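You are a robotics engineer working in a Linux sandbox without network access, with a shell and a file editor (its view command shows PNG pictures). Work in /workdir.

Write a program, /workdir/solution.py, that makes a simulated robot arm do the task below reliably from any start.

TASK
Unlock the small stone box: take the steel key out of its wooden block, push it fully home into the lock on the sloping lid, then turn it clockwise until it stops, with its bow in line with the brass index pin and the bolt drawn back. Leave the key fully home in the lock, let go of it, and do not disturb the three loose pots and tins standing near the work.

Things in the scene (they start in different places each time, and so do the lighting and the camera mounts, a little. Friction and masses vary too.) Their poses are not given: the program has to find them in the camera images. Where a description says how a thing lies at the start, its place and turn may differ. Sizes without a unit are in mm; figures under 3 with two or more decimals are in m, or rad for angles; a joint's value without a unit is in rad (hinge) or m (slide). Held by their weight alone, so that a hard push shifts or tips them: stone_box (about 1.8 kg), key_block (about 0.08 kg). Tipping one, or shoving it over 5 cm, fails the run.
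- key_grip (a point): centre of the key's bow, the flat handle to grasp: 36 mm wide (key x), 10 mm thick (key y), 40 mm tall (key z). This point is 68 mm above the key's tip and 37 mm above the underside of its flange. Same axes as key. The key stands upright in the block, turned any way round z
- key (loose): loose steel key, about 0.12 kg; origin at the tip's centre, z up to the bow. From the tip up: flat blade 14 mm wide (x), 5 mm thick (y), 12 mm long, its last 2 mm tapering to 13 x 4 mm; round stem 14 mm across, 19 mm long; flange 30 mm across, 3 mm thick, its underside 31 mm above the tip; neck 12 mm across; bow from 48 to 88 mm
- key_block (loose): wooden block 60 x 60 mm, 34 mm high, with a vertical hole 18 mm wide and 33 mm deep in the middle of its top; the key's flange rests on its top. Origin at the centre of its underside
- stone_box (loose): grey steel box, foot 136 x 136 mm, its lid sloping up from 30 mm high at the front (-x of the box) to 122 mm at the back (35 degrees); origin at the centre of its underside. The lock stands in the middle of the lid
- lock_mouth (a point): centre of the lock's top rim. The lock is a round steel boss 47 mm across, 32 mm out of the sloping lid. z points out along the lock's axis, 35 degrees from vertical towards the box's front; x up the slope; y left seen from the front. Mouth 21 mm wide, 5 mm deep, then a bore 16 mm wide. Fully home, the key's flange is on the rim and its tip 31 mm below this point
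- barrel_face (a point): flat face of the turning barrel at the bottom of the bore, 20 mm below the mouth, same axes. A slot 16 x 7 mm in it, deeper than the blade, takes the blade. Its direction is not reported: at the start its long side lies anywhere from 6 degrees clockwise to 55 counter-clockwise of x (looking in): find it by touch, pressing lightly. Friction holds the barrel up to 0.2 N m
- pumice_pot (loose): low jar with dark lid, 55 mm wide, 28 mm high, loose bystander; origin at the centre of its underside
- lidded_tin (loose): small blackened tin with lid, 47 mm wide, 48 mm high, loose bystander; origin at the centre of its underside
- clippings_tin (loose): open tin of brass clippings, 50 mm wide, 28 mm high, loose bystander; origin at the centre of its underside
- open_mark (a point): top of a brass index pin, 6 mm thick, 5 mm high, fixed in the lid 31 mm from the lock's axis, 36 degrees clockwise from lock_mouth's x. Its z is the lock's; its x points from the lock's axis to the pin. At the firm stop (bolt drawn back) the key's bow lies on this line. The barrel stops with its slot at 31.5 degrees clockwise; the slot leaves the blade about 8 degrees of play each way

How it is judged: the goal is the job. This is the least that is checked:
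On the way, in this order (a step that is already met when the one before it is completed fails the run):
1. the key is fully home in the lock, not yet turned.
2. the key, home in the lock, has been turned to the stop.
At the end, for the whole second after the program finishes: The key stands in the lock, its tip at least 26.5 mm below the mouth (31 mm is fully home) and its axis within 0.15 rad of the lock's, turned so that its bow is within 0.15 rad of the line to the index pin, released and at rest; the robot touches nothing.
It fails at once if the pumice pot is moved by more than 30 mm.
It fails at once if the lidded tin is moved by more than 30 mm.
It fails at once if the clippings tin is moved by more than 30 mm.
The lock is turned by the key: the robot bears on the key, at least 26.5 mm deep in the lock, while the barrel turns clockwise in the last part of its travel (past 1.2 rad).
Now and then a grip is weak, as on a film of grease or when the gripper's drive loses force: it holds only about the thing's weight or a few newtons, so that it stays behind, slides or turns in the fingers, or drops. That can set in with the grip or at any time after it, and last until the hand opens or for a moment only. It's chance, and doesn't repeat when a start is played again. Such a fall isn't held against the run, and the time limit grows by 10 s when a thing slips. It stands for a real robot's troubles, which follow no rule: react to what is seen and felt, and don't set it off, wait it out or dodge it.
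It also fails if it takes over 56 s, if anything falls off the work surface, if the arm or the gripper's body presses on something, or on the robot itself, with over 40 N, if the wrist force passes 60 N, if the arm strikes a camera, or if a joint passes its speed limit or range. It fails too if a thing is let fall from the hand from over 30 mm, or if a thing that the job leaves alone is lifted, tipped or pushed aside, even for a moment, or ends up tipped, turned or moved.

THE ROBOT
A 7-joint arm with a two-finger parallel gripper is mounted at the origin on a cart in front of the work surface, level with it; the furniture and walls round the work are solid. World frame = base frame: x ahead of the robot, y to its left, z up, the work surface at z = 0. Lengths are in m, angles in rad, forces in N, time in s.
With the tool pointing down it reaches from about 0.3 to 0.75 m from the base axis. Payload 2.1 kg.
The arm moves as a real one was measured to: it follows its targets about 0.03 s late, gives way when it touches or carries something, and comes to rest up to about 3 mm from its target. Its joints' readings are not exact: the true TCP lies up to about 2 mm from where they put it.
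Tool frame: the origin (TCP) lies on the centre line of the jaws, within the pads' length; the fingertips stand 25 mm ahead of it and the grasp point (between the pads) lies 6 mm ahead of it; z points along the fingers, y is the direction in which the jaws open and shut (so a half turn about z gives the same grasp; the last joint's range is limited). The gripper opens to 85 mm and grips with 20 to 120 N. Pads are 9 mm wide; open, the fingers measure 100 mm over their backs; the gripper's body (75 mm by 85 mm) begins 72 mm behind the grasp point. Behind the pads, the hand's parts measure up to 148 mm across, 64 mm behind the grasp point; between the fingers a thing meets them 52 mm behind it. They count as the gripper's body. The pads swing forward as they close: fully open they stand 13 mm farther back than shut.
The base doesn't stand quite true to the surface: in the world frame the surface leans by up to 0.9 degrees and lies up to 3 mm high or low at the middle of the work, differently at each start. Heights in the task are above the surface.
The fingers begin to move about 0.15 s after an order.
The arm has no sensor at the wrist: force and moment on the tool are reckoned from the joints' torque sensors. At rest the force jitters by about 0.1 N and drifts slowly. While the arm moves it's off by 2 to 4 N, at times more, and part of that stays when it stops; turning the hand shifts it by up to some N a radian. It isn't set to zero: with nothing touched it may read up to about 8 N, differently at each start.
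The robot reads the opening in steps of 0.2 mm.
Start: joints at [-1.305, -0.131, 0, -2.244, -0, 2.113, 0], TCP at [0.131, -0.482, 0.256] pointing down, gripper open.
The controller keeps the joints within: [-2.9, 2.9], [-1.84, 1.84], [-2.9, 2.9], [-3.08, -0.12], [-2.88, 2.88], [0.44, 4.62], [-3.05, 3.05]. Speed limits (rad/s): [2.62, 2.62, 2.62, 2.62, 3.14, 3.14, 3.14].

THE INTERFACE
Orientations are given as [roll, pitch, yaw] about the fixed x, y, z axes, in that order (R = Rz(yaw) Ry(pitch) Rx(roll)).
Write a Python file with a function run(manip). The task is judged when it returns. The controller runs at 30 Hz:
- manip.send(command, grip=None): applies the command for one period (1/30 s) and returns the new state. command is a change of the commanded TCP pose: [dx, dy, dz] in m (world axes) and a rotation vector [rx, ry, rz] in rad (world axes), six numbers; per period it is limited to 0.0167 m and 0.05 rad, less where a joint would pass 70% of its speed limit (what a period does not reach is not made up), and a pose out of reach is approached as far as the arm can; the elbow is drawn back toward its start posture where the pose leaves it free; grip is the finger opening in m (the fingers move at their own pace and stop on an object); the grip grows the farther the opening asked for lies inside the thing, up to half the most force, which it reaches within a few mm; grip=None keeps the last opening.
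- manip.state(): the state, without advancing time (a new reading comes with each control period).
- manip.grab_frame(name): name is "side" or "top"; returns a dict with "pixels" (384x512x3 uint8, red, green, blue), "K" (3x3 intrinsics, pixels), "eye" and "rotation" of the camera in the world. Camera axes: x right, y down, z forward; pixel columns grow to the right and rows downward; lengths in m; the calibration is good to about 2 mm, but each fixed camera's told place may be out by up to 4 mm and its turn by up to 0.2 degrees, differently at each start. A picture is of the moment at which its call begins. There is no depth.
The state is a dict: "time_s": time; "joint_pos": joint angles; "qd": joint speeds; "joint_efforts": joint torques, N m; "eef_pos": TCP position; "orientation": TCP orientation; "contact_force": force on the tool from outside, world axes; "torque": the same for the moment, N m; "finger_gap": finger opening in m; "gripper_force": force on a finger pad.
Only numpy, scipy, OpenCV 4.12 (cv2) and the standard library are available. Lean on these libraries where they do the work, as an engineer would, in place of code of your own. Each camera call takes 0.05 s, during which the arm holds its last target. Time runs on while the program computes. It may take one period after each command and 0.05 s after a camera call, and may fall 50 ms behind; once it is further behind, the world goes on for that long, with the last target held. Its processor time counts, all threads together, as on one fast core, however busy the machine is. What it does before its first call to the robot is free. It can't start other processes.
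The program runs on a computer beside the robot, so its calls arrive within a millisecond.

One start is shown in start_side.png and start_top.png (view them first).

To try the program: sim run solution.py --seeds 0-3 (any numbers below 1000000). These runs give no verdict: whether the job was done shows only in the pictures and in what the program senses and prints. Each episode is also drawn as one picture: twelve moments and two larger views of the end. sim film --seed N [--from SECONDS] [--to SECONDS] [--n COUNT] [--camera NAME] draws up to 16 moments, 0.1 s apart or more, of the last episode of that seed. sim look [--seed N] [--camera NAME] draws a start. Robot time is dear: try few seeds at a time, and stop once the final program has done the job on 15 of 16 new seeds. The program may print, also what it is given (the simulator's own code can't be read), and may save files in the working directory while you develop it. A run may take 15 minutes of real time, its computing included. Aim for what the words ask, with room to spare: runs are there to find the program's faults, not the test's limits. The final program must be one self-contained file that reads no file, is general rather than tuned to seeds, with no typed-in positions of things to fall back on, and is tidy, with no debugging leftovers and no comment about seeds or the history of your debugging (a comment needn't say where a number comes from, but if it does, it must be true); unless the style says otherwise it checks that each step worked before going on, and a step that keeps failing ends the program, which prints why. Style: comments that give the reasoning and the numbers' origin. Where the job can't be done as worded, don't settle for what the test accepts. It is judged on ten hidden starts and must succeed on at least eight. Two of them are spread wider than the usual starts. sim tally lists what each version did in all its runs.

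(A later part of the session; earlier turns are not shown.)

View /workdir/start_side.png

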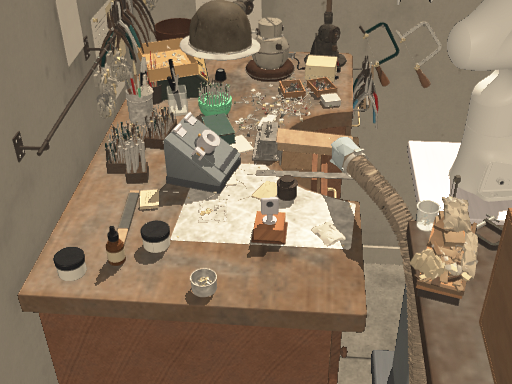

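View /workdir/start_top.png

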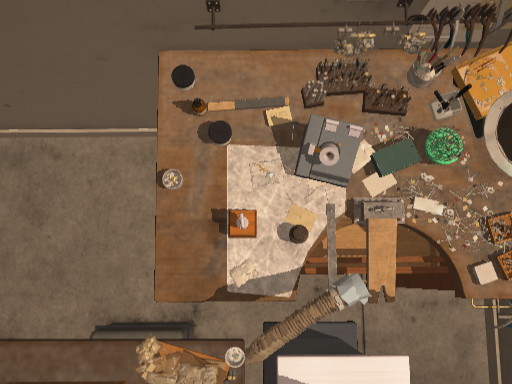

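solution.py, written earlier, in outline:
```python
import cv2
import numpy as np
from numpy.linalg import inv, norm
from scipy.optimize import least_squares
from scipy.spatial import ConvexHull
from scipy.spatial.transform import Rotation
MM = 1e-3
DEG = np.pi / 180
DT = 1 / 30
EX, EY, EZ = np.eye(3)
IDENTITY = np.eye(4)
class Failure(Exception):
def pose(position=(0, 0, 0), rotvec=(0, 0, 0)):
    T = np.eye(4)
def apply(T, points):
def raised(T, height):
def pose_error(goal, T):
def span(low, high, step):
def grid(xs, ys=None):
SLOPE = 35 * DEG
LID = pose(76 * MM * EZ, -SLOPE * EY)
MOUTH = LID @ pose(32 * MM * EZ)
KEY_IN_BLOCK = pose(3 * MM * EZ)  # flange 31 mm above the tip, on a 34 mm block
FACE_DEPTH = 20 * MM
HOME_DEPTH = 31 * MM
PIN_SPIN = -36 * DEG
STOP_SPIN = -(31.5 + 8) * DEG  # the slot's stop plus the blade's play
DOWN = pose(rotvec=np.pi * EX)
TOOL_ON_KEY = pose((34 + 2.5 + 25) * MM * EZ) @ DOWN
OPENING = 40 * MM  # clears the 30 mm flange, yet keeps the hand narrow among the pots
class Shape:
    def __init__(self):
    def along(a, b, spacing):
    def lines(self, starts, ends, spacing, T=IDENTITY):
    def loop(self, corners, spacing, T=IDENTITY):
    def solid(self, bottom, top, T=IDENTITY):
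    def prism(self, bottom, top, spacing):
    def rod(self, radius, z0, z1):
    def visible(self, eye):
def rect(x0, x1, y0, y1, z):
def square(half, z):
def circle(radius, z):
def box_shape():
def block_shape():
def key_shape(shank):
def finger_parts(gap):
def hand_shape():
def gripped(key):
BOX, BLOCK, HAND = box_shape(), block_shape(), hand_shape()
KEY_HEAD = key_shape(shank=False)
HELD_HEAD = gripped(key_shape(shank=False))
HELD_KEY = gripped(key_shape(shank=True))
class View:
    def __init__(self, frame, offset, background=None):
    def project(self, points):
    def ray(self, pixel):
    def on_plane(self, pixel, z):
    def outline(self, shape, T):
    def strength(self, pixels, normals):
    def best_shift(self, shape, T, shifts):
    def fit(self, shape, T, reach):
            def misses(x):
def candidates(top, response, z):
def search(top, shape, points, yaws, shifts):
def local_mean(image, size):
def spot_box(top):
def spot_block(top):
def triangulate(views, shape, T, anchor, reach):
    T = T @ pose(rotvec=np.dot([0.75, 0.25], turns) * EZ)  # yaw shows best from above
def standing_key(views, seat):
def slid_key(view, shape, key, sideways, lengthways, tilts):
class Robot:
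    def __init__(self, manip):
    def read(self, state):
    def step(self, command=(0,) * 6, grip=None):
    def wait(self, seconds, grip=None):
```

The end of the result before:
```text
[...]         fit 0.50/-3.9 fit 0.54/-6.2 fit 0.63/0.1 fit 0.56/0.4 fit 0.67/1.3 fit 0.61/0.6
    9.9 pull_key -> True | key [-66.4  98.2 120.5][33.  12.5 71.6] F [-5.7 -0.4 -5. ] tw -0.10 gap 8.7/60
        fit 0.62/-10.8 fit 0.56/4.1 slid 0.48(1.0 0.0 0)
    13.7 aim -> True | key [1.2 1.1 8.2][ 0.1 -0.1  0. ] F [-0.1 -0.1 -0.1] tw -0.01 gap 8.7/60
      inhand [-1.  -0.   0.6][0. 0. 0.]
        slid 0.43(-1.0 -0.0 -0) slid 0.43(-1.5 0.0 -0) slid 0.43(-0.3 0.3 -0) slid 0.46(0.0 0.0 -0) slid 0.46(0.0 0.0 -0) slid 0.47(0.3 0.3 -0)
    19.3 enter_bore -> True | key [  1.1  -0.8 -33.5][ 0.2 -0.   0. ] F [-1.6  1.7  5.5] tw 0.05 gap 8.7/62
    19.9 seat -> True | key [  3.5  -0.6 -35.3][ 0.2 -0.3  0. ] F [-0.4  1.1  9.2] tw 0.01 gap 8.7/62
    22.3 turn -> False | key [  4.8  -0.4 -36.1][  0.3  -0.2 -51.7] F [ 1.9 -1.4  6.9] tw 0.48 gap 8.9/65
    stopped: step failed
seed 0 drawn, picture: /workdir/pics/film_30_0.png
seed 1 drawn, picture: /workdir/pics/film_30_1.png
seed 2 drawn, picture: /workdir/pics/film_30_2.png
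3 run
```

```bash
cd /workdir; cat > tr.py <<'E'
import sys,pickle
from solution import *
def tool(st): return pose(st['eef_pos'],Rotation.from_euler('xyz',st['orientation']).as_rotvec())
def load(s): return pickle.load(open('data/r%s.pkl'%s,'rb'))
def draw(v,items,c,r,z):
    u=np.round(v.project(c)).astype(int)
    im=cv2.getRectSubPix(v.rgb.astype(np.uint8),(2*r+1,2*r+1),(float(u[0]),float(u[1])))[:,:,::-1]
    im=cv2.resize(im,None,fx=z,fy=z,interpolation=cv2.INTER_CUBIC)
    for s,T in items:
        for q in v.outline(s,T)[1]:
            cv2.circle(im,tuple(np.round((q-u+r+.5)*z-.5).astype(int).tolist()),1 if z>5 else 0,(0,255,0),-1)
    return im
def tile(ims,n): 
    while len(ims)%n: ims.append(ims[0]*0)
    return np.vstack([np.hstack(ims[i:i+n]) for i in range(0,len(ims),n)])
if __name__=='__main__':
    d=load(sys.argv[1]);M=d['box']@MOUTH;c=np.zeros(6);np.set_printoptions(suppress=True,linewidth=200)
    for i,(tag,cmd,st) in enumerate(d['log']):
        if tag in sys.argv[3:]:
            c+=cmd;K=inv(M)@tool(st)@inv(d['grasp'])
            if i%int(sys.argv[2])==0: print(tag[:4],'%.1f'%st['time_s'],(K[:3,3]*1e3).round(1),'%.1f'%(np.arctan2(K[1,0],K[0,0])/DEG),'c',(c[:3]@M[:3,:3]*1e3).round(1),'%.1f'%(c[3:]@M[:3,2]/DEG),'F',((st['contact_force']-d['f0'])@M[:3,:3]).round(1),'%.2f'%(st['torque']@M[:3,2]-d['t0']),'%.1f/%.0f'%(st['finger_gap']*1e3,st['gripper_force']))
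    print(st['joint_pos'].round(2))
E
python3 tr.py 0 4 enter_bore seat turn; python3 tr.py 1 5 seat turn;python3 tr.py 2 5 enter_bore seat turn; python3 - <<'E'
from tr import *
ims=[]
for s in range(3):
    d=load(s)
    for tag,n,st,f in d['shots']:
        v=View(f,d['off'][n]);P=tool(st)
        if tag=='calibrate': ims.append(draw(v,[(HAND,P)],apply(P,-.01*EZ),29,6))
        if tag in('pull_key','aim'): ims.append(draw(v,[(HELD_KEY,P@inv(d['grasp']))],apply(P,.02*EZ),29,6))
cv2.imwrite('pics/m.png',tile(ims,5))
E
```

View /workdir/pics/m.png

View /workdir/pics/film_30_0.png

```text
ente 14.3 [ 1.7 -0.2  7.7] -0.0 c [ 0.   0.  -0.9] 0.0 F [-0.4  0.1 -0. ] -0.01 8.4/61
ente 14.4 [0.5 0.2 6.9] -0.0 c [ 0.   0.  -2.8] 0.0 F [-0.  -0.4  0.2] -0.03 8.4/61
ente 14.6 [ 0.4 -0.   4.7] -0.0 c [ 0.  -0.  -4.7] 0.0 F [-0.3 -0.9  0.2] 0.01 8.4/61
ente 14.7 [ 0.6 -0.   2.6] -0.0 c [ 0.  -0.  -6.6] 0.0 F [-0.4 -0.7 -0.7] -0.01 8.4/61
ente 14.8 [0.6 0.  0.8] -0.0 c [-0.  -0.  -8.6] 0.0 F [-0.2 -1.  -0.5] -0.01 8.4/61
ente 14.9 [ 0.6 -0.  -1.3] -0.0 c [ -0.   -0.  -10.6] 0.0 F [-0.  -1.  -0.8] -0.01 8.4/61
ente 15.1 [ 0.5 -0.  -3.3] -0.0 c [ -0.   -0.  -12.6] 0.0 F [-0.1 -1.  -0.3] -0.02 8.4/61
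ente 15.2 [ 0.6 -0.  -5.3] -0.0 c [ -0.   -0.  -14.6] 0.0 F [-0.1 -1.4  0.2] -0.02 8.4/61
ente 15.3 [-0.1 -0.  -6.9] -0.0 c [ -0.   -0.  -16.2] 0.0 F [-0.7 -1.4  0.1] -0.03 8.4/61
ente 15.5 [-0.2  0.5 -8.8] -0.0 c [ -0.   -0.  -18.1] 0.0 F [-1.4 -1.   0.3] 0.01 8.4/61
ente 15.6 [ -0.3   0.5 -10.9] -0.0 c [ -0.   0. -20.] 0.0 F [-0.6 -1.5 -0.3] -0.05 8.4/61
ente 15.8 [ -0.3   0.5 -12.8] -0.0 c [ -0.   0. -22.] 0.0 F [-0.3 -1.1 -0.9] -0.06 8.4/61
ente 15.9 [ -0.3   0.5 -14.8] -0.0 c [ -0.   0. -24.] 0.0 F [-0.9 -0.4 -0.6] -0.02 8.4/61
ente 16.0 [ -0.4   0.6 -16.8] -0.0 c [ -0.   0. -26.] 0.0 F [-0.8  0.1 -0.7] -0.01 8.4/61
ente 16.1 [ -0.4   0.6 -18.8] -0.0 c [ -0.   0. -28.] 0.0 F [-1.   0.1 -0.7] -0.01 8.4/61
ente 16.3 [ -0.4   0.6 -20.8] -0.0 c [ -0.   0. -30.] 0.0 F [-0.9  0.3 -0.2] -0.01 8.4/61
ente 16.4 [ -0.4   0.6 -22.8] -0.0 c [ -0.    0.  -31.8] 0.0 F [-1.3  0.1 -0. ] 0.01 8.4/61
ente 16.6 [ -0.3   0.6 -24.6] -0.0 c [ -0.    0.  -33.8] 0.0 F [-0.5  0.3 -0.6] -0.03 8.4/61
ente 16.7 [ -0.3   0.6 -26.6] -0.0 c [ -0.    0.  -35.8] 0.0 F [-1.   0.4 -0.6] -0.01 8.4/61
ente 16.8 [ -0.2   0.6 -28.7] -0.0 c [ -0.    0.  -37.8] 0.0 F [-1.1  0.3 -1.2] 0.01 8.4/61
ente 16.9 [ -0.2   0.6 -30.6] -0.0 c [ -0.    0.  -39.8] 0.0 F [-0.9 -0.6 -1.2] -0.00 8.4/61
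ente 17.1 [  0.1   0.5 -31.8] -0.0 c [ -0.    0.  -41.6] 0.0 F [-0.5  0.5  4.5] -0.05 8.4/62
ente 17.2 [  0.1   0.5 -31.8] -0.0 c [ -0.    0.  -42.2] 0.0 F [-1.2  0.4  4.8] -0.04 8.4/62
seat 17.4 [  0.1   0.5 -31.9] -0.0 c [ -0.    0.  -42.8] 0.0 F [-1.2  0.2  5.9] -0.05 8.4/62
seat 17.5 [  1.    0.3 -32.5] -0.0 c [ -0.   0. -44.] 0.0 F [-1.1 -0.6  7. ] -0.03 8.4/62
seat 17.6 [  2.    0.  -33.2] -0.1 c [ -0.    0.  -44.9] 0.0 F [-1.4 -0.7  7.3] 0.01 8.4/62
seat 17.8 [  2.4  -0.1 -33.5] -0.1 c [ -0.    0.  -45.7] 0.0 F [-1.4 -0.2  8.3] 0.02 8.4/62
seat 17.9 [  2.7  -0.2 -33.8] -0.1 c [ -0.    0.  -46.1] 0.0 F [-1.3  0.   8.7] 0.02 8.4/62
seat 18.0 [  2.9  -0.3 -33.9] -0.0 c [ -0.    0.  -46.4] 0.0 F [-0.6 -0.   9.1] -0.01 8.4/62
turn 18.1 [  3.   -0.4 -34.1] -0.4 c [  0.    0.  -46.4] -1.3 F [-0.1  0.1  8.1] 0.01 8.4/62
turn 18.3 [  2.8  -0.4 -34.2] -5.9 c [  0.    0.1 -45.9] -6.7 F [-0.   0.4  7.7] 0.01 8.4/62
turn 18.4 [  2.9   0.1 -34.2] -11.3 c [  0.    0.2 -45.6] -12.0 F [0.6 0.5 8.8] -0.04 8.4/62
turn 18.6 [  3.1   0.3 -34.2] -16.6 c [  0.1   0.3 -45.1] -17.3 F [2.  1.9 6.5] 0.01 8.4/62
turn 18.7 [  3.1   0.3 -34.4] -21.8 c [  0.1   0.4 -45.6] -22.7 F [2.6 3.1 5.4] 0.14 8.4/62
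turn 18.8 [  3.3   0.3 -34.6] -27.1 c [  0.1   0.5 -46.1] -28.0 F [2.8 3.3 5.6] 0.12 8.4/62
turn 18.9 [  3.6   0.3 -34.8] -32.5 c [  0.3   0.6 -46.5] -33.3 F [4.4 1.8 5.4] -0.01 8.4/62
turn 19.1 [  3.8   0.3 -35. ] -34.6 c [  0.5   0.7 -46.8] -34.9 F [4.7 1.8 6.4] -0.02 8.4/62
turn 19.2 [  4.    0.3 -35.1] -36.2 c [  0.8   0.7 -47. ] -36.5 F [4.9 3.2 6.5] 0.01 8.4/62
turn 19.4 [  4.2   0.3 -35.3] -37.8 c [  1.1   0.8 -47.2] -38.1 F [3.7 3.1 6.5] 0.05 8.4/62
turn 19.5 [  4.4   0.2 -35.4] -39.4 c [  1.2   0.8 -47.4] -39.7 F [4.4 3.4 6.7] 0.03 8.4/62
turn 19.6 [  4.6   0.2 -35.5] -41.0 c [  1.6   0.9 -47.5] -41.3 F [5.7 3.9 6.6] 0.01 8.4/62
turn 19.8 [  4.8   0.2 -35.7] -42.6 c [  2.    1.1 -47.5] -42.9 F [5.5 4.  7. ] 0.02 8.4/62
turn 19.9 [  5.1   0.2 -35.8] -44.2 c [  2.4   1.3 -47.5] -44.5 F [5.1 3.9 6.7] 0.02 8.4/62
turn 20.0 [  5.3   0.3 -36. ] -45.8 c [  2.8   1.4 -47.6] -46.1 F [5.3 4.  6.7] 0.02 8.4/62
turn 20.1 [  5.5   0.3 -36.1] -47.4 c [  3.2   1.6 -47.7] -47.7 F [5.8 4.2 6.6] 0.03 8.4/62
turn 20.3 [  5.7   0.3 -36.3] -49.0 c [  3.7   1.8 -47.8] -49.3 F [5.1 3.4 6.4] 0.01 8.4/62
turn 20.4 [  6.    0.4 -36.4] -50.6 c [  4.    1.9 -48. ] -50.9 F [5.6 2.9 6.3] -0.04 8.4/62
[ 0.25  0.26 -0.02 -2.27  1.59  3.14 -0.68]
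seat 16.8 [  0.1   0.2 -20.5] 2.5 c [0.  0.1 0.1] 2.9 F [-2.2 -0.2  6. ] -0.11 8.9/60
seat 17.0 [  0.2   0.2 -20.6] 6.1 c [-0.   0.2 -0.1] 6.6 F [-2.2  0.4  5.7] -0.04 8.9/60
seat 17.1 [  0.2   0.1 -20.6] 9.8 c [-0.   0.3 -0.2] 10.3 F [-1.7  1.3  5.8] 0.05 8.9/60
seat 17.3 [  0.3   0.1 -20.6] 13.5 c [-0.   0.4 -0.4] 13.9 F [-1.8  1.2  5.3] 0.05 8.9/60
seat 17.5 [  0.3   0.1 -20.7] 17.2 c [-0.1  0.5 -1. ] 17.6 F [-1.1  1.1  4.7] 0.07 8.9/60
seat 17.6 [  0.3   0.1 -20.9] 20.9 c [-0.1  0.6 -1.4] 21.3 F [-1.9  1.9  5.3] 0.13 8.9/60
seat 17.8 [  0.3   0.1 -21. ] 24.5 c [-0.1  0.7 -1.7] 24.9 F [-1.6  3.1  6.2] 0.24 8.9/60
seat 18.0 [  0.3   0.1 -21.2] 28.2 c [-0.2  0.8 -1.8] 28.6 F [-2.2  2.9  5.4] 0.22 8.9/60
seat 18.1 [ -0.1   0.6 -22. ] 31.9 c [-0.2  0.9 -2.3] 32.3 F [-2.   1.4  1.3] 0.17 8.9/60
seat 18.3 [ -0.4   0.5 -25. ] 33.4 c [-0.2  0.9 -4.2] 33.3 F [-1.8  1.   1.4] 0.10 8.9/60
seat 18.5 [ -0.3   0.7 -27. ] 33.3 c [-0.2  0.9 -6.7] 33.3 F [-2.5  0.9  2.1] 0.14 8.9/60
seat 18.6 [ -0.4   0.7 -29.7] 33.3 c [-0.2  0.9 -9.2] 33.3 F [-2.3  1.1  1.5] 0.13 8.9/60
seat 18.8 [ -0.2   0.5 -31.7] 33.3 c [ -0.2   0.9 -11.1] 33.3 F [-3.1  1.2  2.9] 0.11 8.9/60
seat 19.0 [ -0.2   0.5 -31.8] 33.3 c [ -0.2   0.9 -12.9] 33.3 F [-3.3  1.5  8.1] 0.10 8.9/60
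turn 19.1 [  0.2   0.3 -32.2] 31.7 c [ -0.2   0.9 -13.3] 30.7 F [-2.7  2.   8. ] 0.11 8.9/60
turn 19.3 [  0.3   0.4 -32.4] 24.9 c [ -0.2   0.7 -13.1] 24.0 F [-1.7  1.4  4.9] 0.24 8.9/57
turn 19.5 [  1.3   0.3 -33.1] 18.3 c [ -0.1   0.6 -14. ] 17.3 F [-0.8  0.5  5.8] 0.18 8.9/57
turn 19.6 [  1.5   0.4 -33.3] 11.7 c [ -0.1   0.4 -14.3] 10.7 F [-0.7  1.4  6.5] 0.23 8.9/57
turn 19.8 [  1.5   0.5 -33.3] 5.0 c [ -0.    0.2 -14.3] 4.0 F [-1.1  0.5  6.7] 0.12 8.9/57
turn 20.0 [  1.5   0.6 -33.3] -1.7 c [ -0.    0.1 -14.4] -2.7 F [-0.4  0.3  7.1] 0.10 8.9/57
turn 20.1 [  1.5   0.7 -33.3] -8.4 c [ -0.1  -0.1 -14.4] -9.3 F [-0.4  0.8  6.7] 0.12 8.9/57
turn 20.3 [  1.5   0.9 -33.3] -15.0 c [ -0.1  -0.2 -14.4] -16.0 F [-0.9 -0.2  6.6] 0.01 8.9/57
turn 20.5 [  1.6   1.  -33.2] -21.7 c [ -0.2  -0.4 -14.6] -22.7 F [-0.1 -1.   6.9] -0.04 8.9/57
turn 20.6 [  1.6   1.1 -33.2] -28.4 c [ -0.3  -0.5 -14.3] -29.3 F [ 0.2 -2.6  8.3] -0.12 8.9/57
turn 20.8 [  1.8   1.1 -33.2] -33.8 c [ -0.3  -0.6 -13.5] -34.1 F [-0.5 -2.9  7.9] -0.15 8.9/57
turn 21.0 [  1.8   1.1 -33.2] -35.8 c [ -0.4  -0.7 -13.5] -36.1 F [-0.7 -2.6  6.9] -0.14 8.9/57
turn 21.1 [  1.8   1.2 -33.2] -37.8 c [ -0.4  -0.7 -13.5] -38.1 F [-1.  -3.1  6.8] -0.20 8.9/57
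turn 21.3 [  1.8   1.2 -33.2] -39.8 c [ -0.4  -0.8 -13.7] -40.1 F [-0.3 -2.5  6.8] -0.12 8.9/57
turn 21.5 [  1.9   1.2 -33.2] -41.8 c [ -0.5  -0.8 -13.7] -42.1 F [-0.7 -2.3  7.5] -0.11 8.9/57
turn 21.6 [  1.9   1.2 -33.2] -43.8 c [ -0.5  -0.9 -13.5] -44.1 F [-0.5 -2.4  7.5] -0.11 8.9/57
turn 21.8 [  1.9   1.2 -33.2] -45.7 c [ -0.6  -0.9 -13.4] -46.1 F [ 0.5 -2.9  5.4] -0.03 8.9/57
turn 22.0 [  2.    1.2 -33.2] -47.7 c [ -0.6  -0.9 -13.8] -48.1 F [-0.1 -3.   5.4] -0.08 8.7/58
turn 22.1 [  2.3   1.1 -33.4] -49.6 c [ -0.6  -1.  -14.4] -50.1 F [ 0.3 -3.1  6.3] -0.03 8.7/58
turn 22.3 [  2.8   0.9 -33.7] -51.6 c [ -0.7  -1.1 -14.7] -52.1 F [ 1.2 -3.5  6.5] 0.03 8.7/58
[ 0.07  0.18  0.02 -2.36  1.52  2.97 -0.88]
ente 13.8 [1.2 1.  8.2] 0.0 c [ 0.  -0.  -1.5] 0.0 F [ 0.1 -0.1 -0.3] 0.01 8.7/60
ente 14.0 [ 0.4 -0.2  6. ] -0.0 c [ 0.  0. -4.] 0.0 F [-0.3  0.2 -1. ] -0.00 8.7/60
ente 14.2 [0.6 0.2 3.1] -0.0 c [ 0.   0.  -6.5] 0.0 F [ 0.3  0.3 -0.8] 0.01 8.7/60
ente 14.3 [0.6 0.1 0.9] -0.0 c [-0. -0. -9.] 0.0 F [ 0.3  1.  -0.7] 0.00 8.7/60
ente 14.5 [ 0.6  0.1 -1.7] -0.0 c [ -0.   -0.  -11.5] 0.0 F [ 0.5  0.4 -0.8] 0.04 8.7/60
ente 14.7 [ 0.6  0.1 -4.2] -0.0 c [ -0.  -0. -14.] 0.0 F [ 0.9  0.8 -0.7] 0.07 8.7/60
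ente 14.8 [ 0.7  0.3 -6.2] -0.0 c [ -0.   -0.  -16.2] 0.0 F [-0.7 -0.2  3.8] -0.00 8.7/60
ente 15.0 [ 0.8  0.3 -6.2] -0.0 c [ -0.   -0.  -17.1] 0.0 F [-0.7 -0.1  4.1] 0.01 8.7/60
ente 15.2 [ 0.8  0.3 -6.4] -0.0 c [  0.1   0.  -17.4] 0.0 F [-1.2 -0.2  5.6] -0.02 8.7/60
ente 15.3 [ 0.8  0.4 -6.3] 0.0 c [  0.    0.3 -17.2] 0.0 F [-1.1 -0.3  5.1] -0.01 8.7/60
ente 15.5 [ 0.8  0.4 -6.4] 0.0 c [ -0.5   0.4 -17.2] 0.0 F [-0.7 -0.4  5.3] -0.00 8.7/60
ente 15.7 [ 0.8  0.4 -6.4] 0.0 c [ -0.8  -0.3 -17.1] 0.0 F [-1.2 -0.   5.5] 0.00 8.7/60
ente 15.8 [ 0.9  0.3 -6.4] -0.0 c [ -0.1  -1.1 -16.9] 0.0 F [-1.6  0.8  4.8] -0.02 8.7/60
ente 16.0 [ 1.1  0.2 -6.4] -0.1 c [  1.1  -0.8 -17. ] 0.0 F [-1.6  1.   4.7] -0.02 8.7/60
ente 16.1 [ 1.4  0.6 -6.5] -0.1 c [  1.5   0.7 -17.1] 0.0 F [-1.6 -0.3  4.3] -0.01 8.7/60
ente 16.3 [ 1.6  1.5 -6.8] -0.0 c [  0.2   1.8 -17.4] 0.0 F [-0.2 -0.9  4.3] 0.00 8.7/60
ente 16.5 [ 0.7  2.5 -6.9] -0.0 c [ -1.7   1.2 -17.8] 0.0 F [0.8 0.3 4. ] 0.04 8.7/60
ente 16.6 [ 0.5  2.2 -7.1] 0.0 c [ -2.1  -1.  -18.2] 0.0 F [0.3 2.1 4.1] 0.03 8.7/60
ente 16.8 [ 0.6  0.2 -7.7] -0.1 c [ -0.3  -2.6 -18.6] 0.0 F [-1.7  0.9  0.9] 0.02 8.7/60
ente 17.0 [  0.2  -2.  -11.2] -0.1 c [  1.4  -2.4 -20.7] 0.0 F [-1.6  0.2 -0.5] 0.02 8.7/60
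ente 17.1 [  0.1  -1.6 -13.5] -0.0 c [  1.4  -2.4 -23.2] 0.0 F [-2.3  0.3 -0.4] -0.04 8.7/60
ente 17.3 [  0.1  -1.7 -15.9] 0.0 c [  1.4  -2.4 -25.7] 0.0 F [-2.2  0.5 -0.3] -0.03 8.7/60
ente 17.5 [  0.1  -1.6 -18.5] 0.0 c [  1.4  -2.4 -28.1] 0.0 F [-2.4  0.3 -1.1] -0.05 8.7/60
ente 17.6 [  0.1  -1.6 -20.9] 0.0 c [  1.4  -2.4 -30.6] 0.0 F [-1.9  0.3 -0.9] -0.01 8.7/60
ente 17.8 [  0.1  -1.1 -22.8] 0.0 c [  1.4  -2.4 -32.9] 0.0 F [-2.3  0.6  0.3] -0.03 8.7/60
ente 18.0 [  0.1  -0.9 -25.2] 0.0 c [  1.4  -2.4 -35.2] 0.0 F [-2.1  1.   0.4] 0.00 8.7/60
ente 18.1 [  0.1  -0.8 -27.3] 0.0 c [  1.4  -2.4 -37.3] 0.0 F [-1.7  0.9  1.2] 0.06 8.7/61
ente 18.3 [  0.1  -0.8 -28.9] 0.0 c [  1.4  -2.4 -39. ] 0.0 F [-1.4  1.4  2.1] 0.10 8.7/61
ente 18.5 [  0.1  -0.8 -30.2] 0.0 c [  1.4  -2.4 -40.4] 0.0 F [-1.7  1.4  2.9] 0.09 8.7/61
ente 18.6 [  0.1  -0.8 -31.3] 0.1 c [  1.4  -2.4 -41.7] 0.0 F [-1.8  1.3  2.9] 0.10 8.7/61
ente 18.8 [  0.1  -0.8 -32.5] 0.1 c [  1.4  -2.4 -42.9] 0.0 F [-1.7  1.6  3.2] 0.11 8.7/62
ente 19.0 [  0.6  -0.8 -33.1] 0.0 c [  1.4  -2.4 -43.8] 0.0 F [-1.8  1.8  4.7] 0.08 8.7/62
ente 19.1 [  0.9  -0.8 -33.4] 0.0 c [  1.4  -2.4 -44.2] 0.0 F [-1.7  1.6  5.2] 0.06 8.7/62
seat 19.3 [  1.1  -0.7 -33.5] 0.0 c [  1.4  -2.4 -44.8] 0.0 F [-1.4  1.7  6. ] 0.05 8.7/62
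seat 19.5 [  2.1  -0.7 -34.3] 0.0 c [  1.4  -2.4 -46.3] 0.0 F [-0.7  1.5  6.9] 0.04 8.7/62
seat 19.6 [  3.1  -0.7 -35. ] 0.0 c [  1.4  -2.4 -47.2] 0.0 F [-0.6  1.3  8.5] 0.01 8.7/62
seat 19.8 [  3.4  -0.7 -35.2] 0.0 c [  1.4  -2.4 -47.6] 0.0 F [-0.5  1.   9.1] 0.02 8.7/62
turn 20.0 [  3.6  -0.7 -35.3] -1.7 c [  1.4  -2.4 -47.6] -2.7 F [-0.7  1.6  7.2] 0.08 8.7/64
turn 20.1 [  4.2  -0.5 -35.7] -8.4 c [  1.3  -2.5 -47.7] -9.3 F [-0.2  0.   6.5] 0.16 8.9/65
turn 20.3 [  4.3  -0.5 -35.9] -15.1 c [  1.3  -2.6 -47.9] -16.0 F [0.  0.  7.4] 0.21 8.9/66
turn 20.5 [  4.4  -0.5 -35.9] -21.8 c [  1.2  -2.6 -48. ] -22.7 F [1.3 0.1 6.4] 0.32 8.9/66
turn 20.6 [  4.5  -0.5 -36. ] -28.4 c [  1.2  -2.7 -48.2] -29.3 F [1.2 0.2 6.8] 0.29 8.9/66
turn 20.8 [  4.6  -0.4 -36. ] -33.9 c [  1.1  -2.8 -48.3] -34.1 F [ 1.3 -1.2  7.3] 0.35 8.9/66
turn 21.0 [  4.6  -0.4 -36. ] -35.7 c [  1.1  -2.8 -48.1] -36.1 F [ 1.  -0.7  7.4] 0.32 8.9/66
turn 21.1 [  4.7  -0.4 -36. ] -37.7 c [  1.1  -2.8 -48. ] -38.1 F [ 0.7 -0.4  7.5] 0.33 8.9/66
turn 21.3 [  4.7  -0.4 -36.1] -39.7 c [  1.   -2.8 -47.9] -40.1 F [ 0.7 -0.1  6.8] 0.31 8.9/66
turn 21.5 [  4.7  -0.4 -36.1] -41.7 c [  1.   -2.8 -48.1] -42.1 F [ 1.4 -0.4  6.9] 0.37 8.9/65
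turn 21.6 [  4.7  -0.4 -36.1] -43.7 c [  1.   -2.8 -48.1] -44.1 F [ 1.3 -1.1  7.3] 0.40 8.9/65
turn 21.8 [  4.8  -0.4 -36.1] -45.7 c [  1.   -2.8 -47.9] -46.1 F [ 1.7 -1.   6.7] 0.43 8.9/65
turn 22.0 [  4.8  -0.4 -36.1] -47.7 c [  0.9  -2.8 -48. ] -48.1 F [ 1.5 -2.4  7. ] 0.52 8.9/65
turn 22.1 [  4.8  -0.4 -36.1] -49.7 c [  0.9  -2.9 -48.3] -50.1 F [ 1.9 -1.7  7.4] 0.49 8.9/65
turn 22.3 [  4.8  -0.4 -36.1] -51.7 c [  0.9  -2.9 -48.1] -52.1 F [ 1.9 -1.4  6.9] 0.49 8.9/65
[ 0.31  0.22 -0.11 -2.31 -1.43  2.97  2.62]
```

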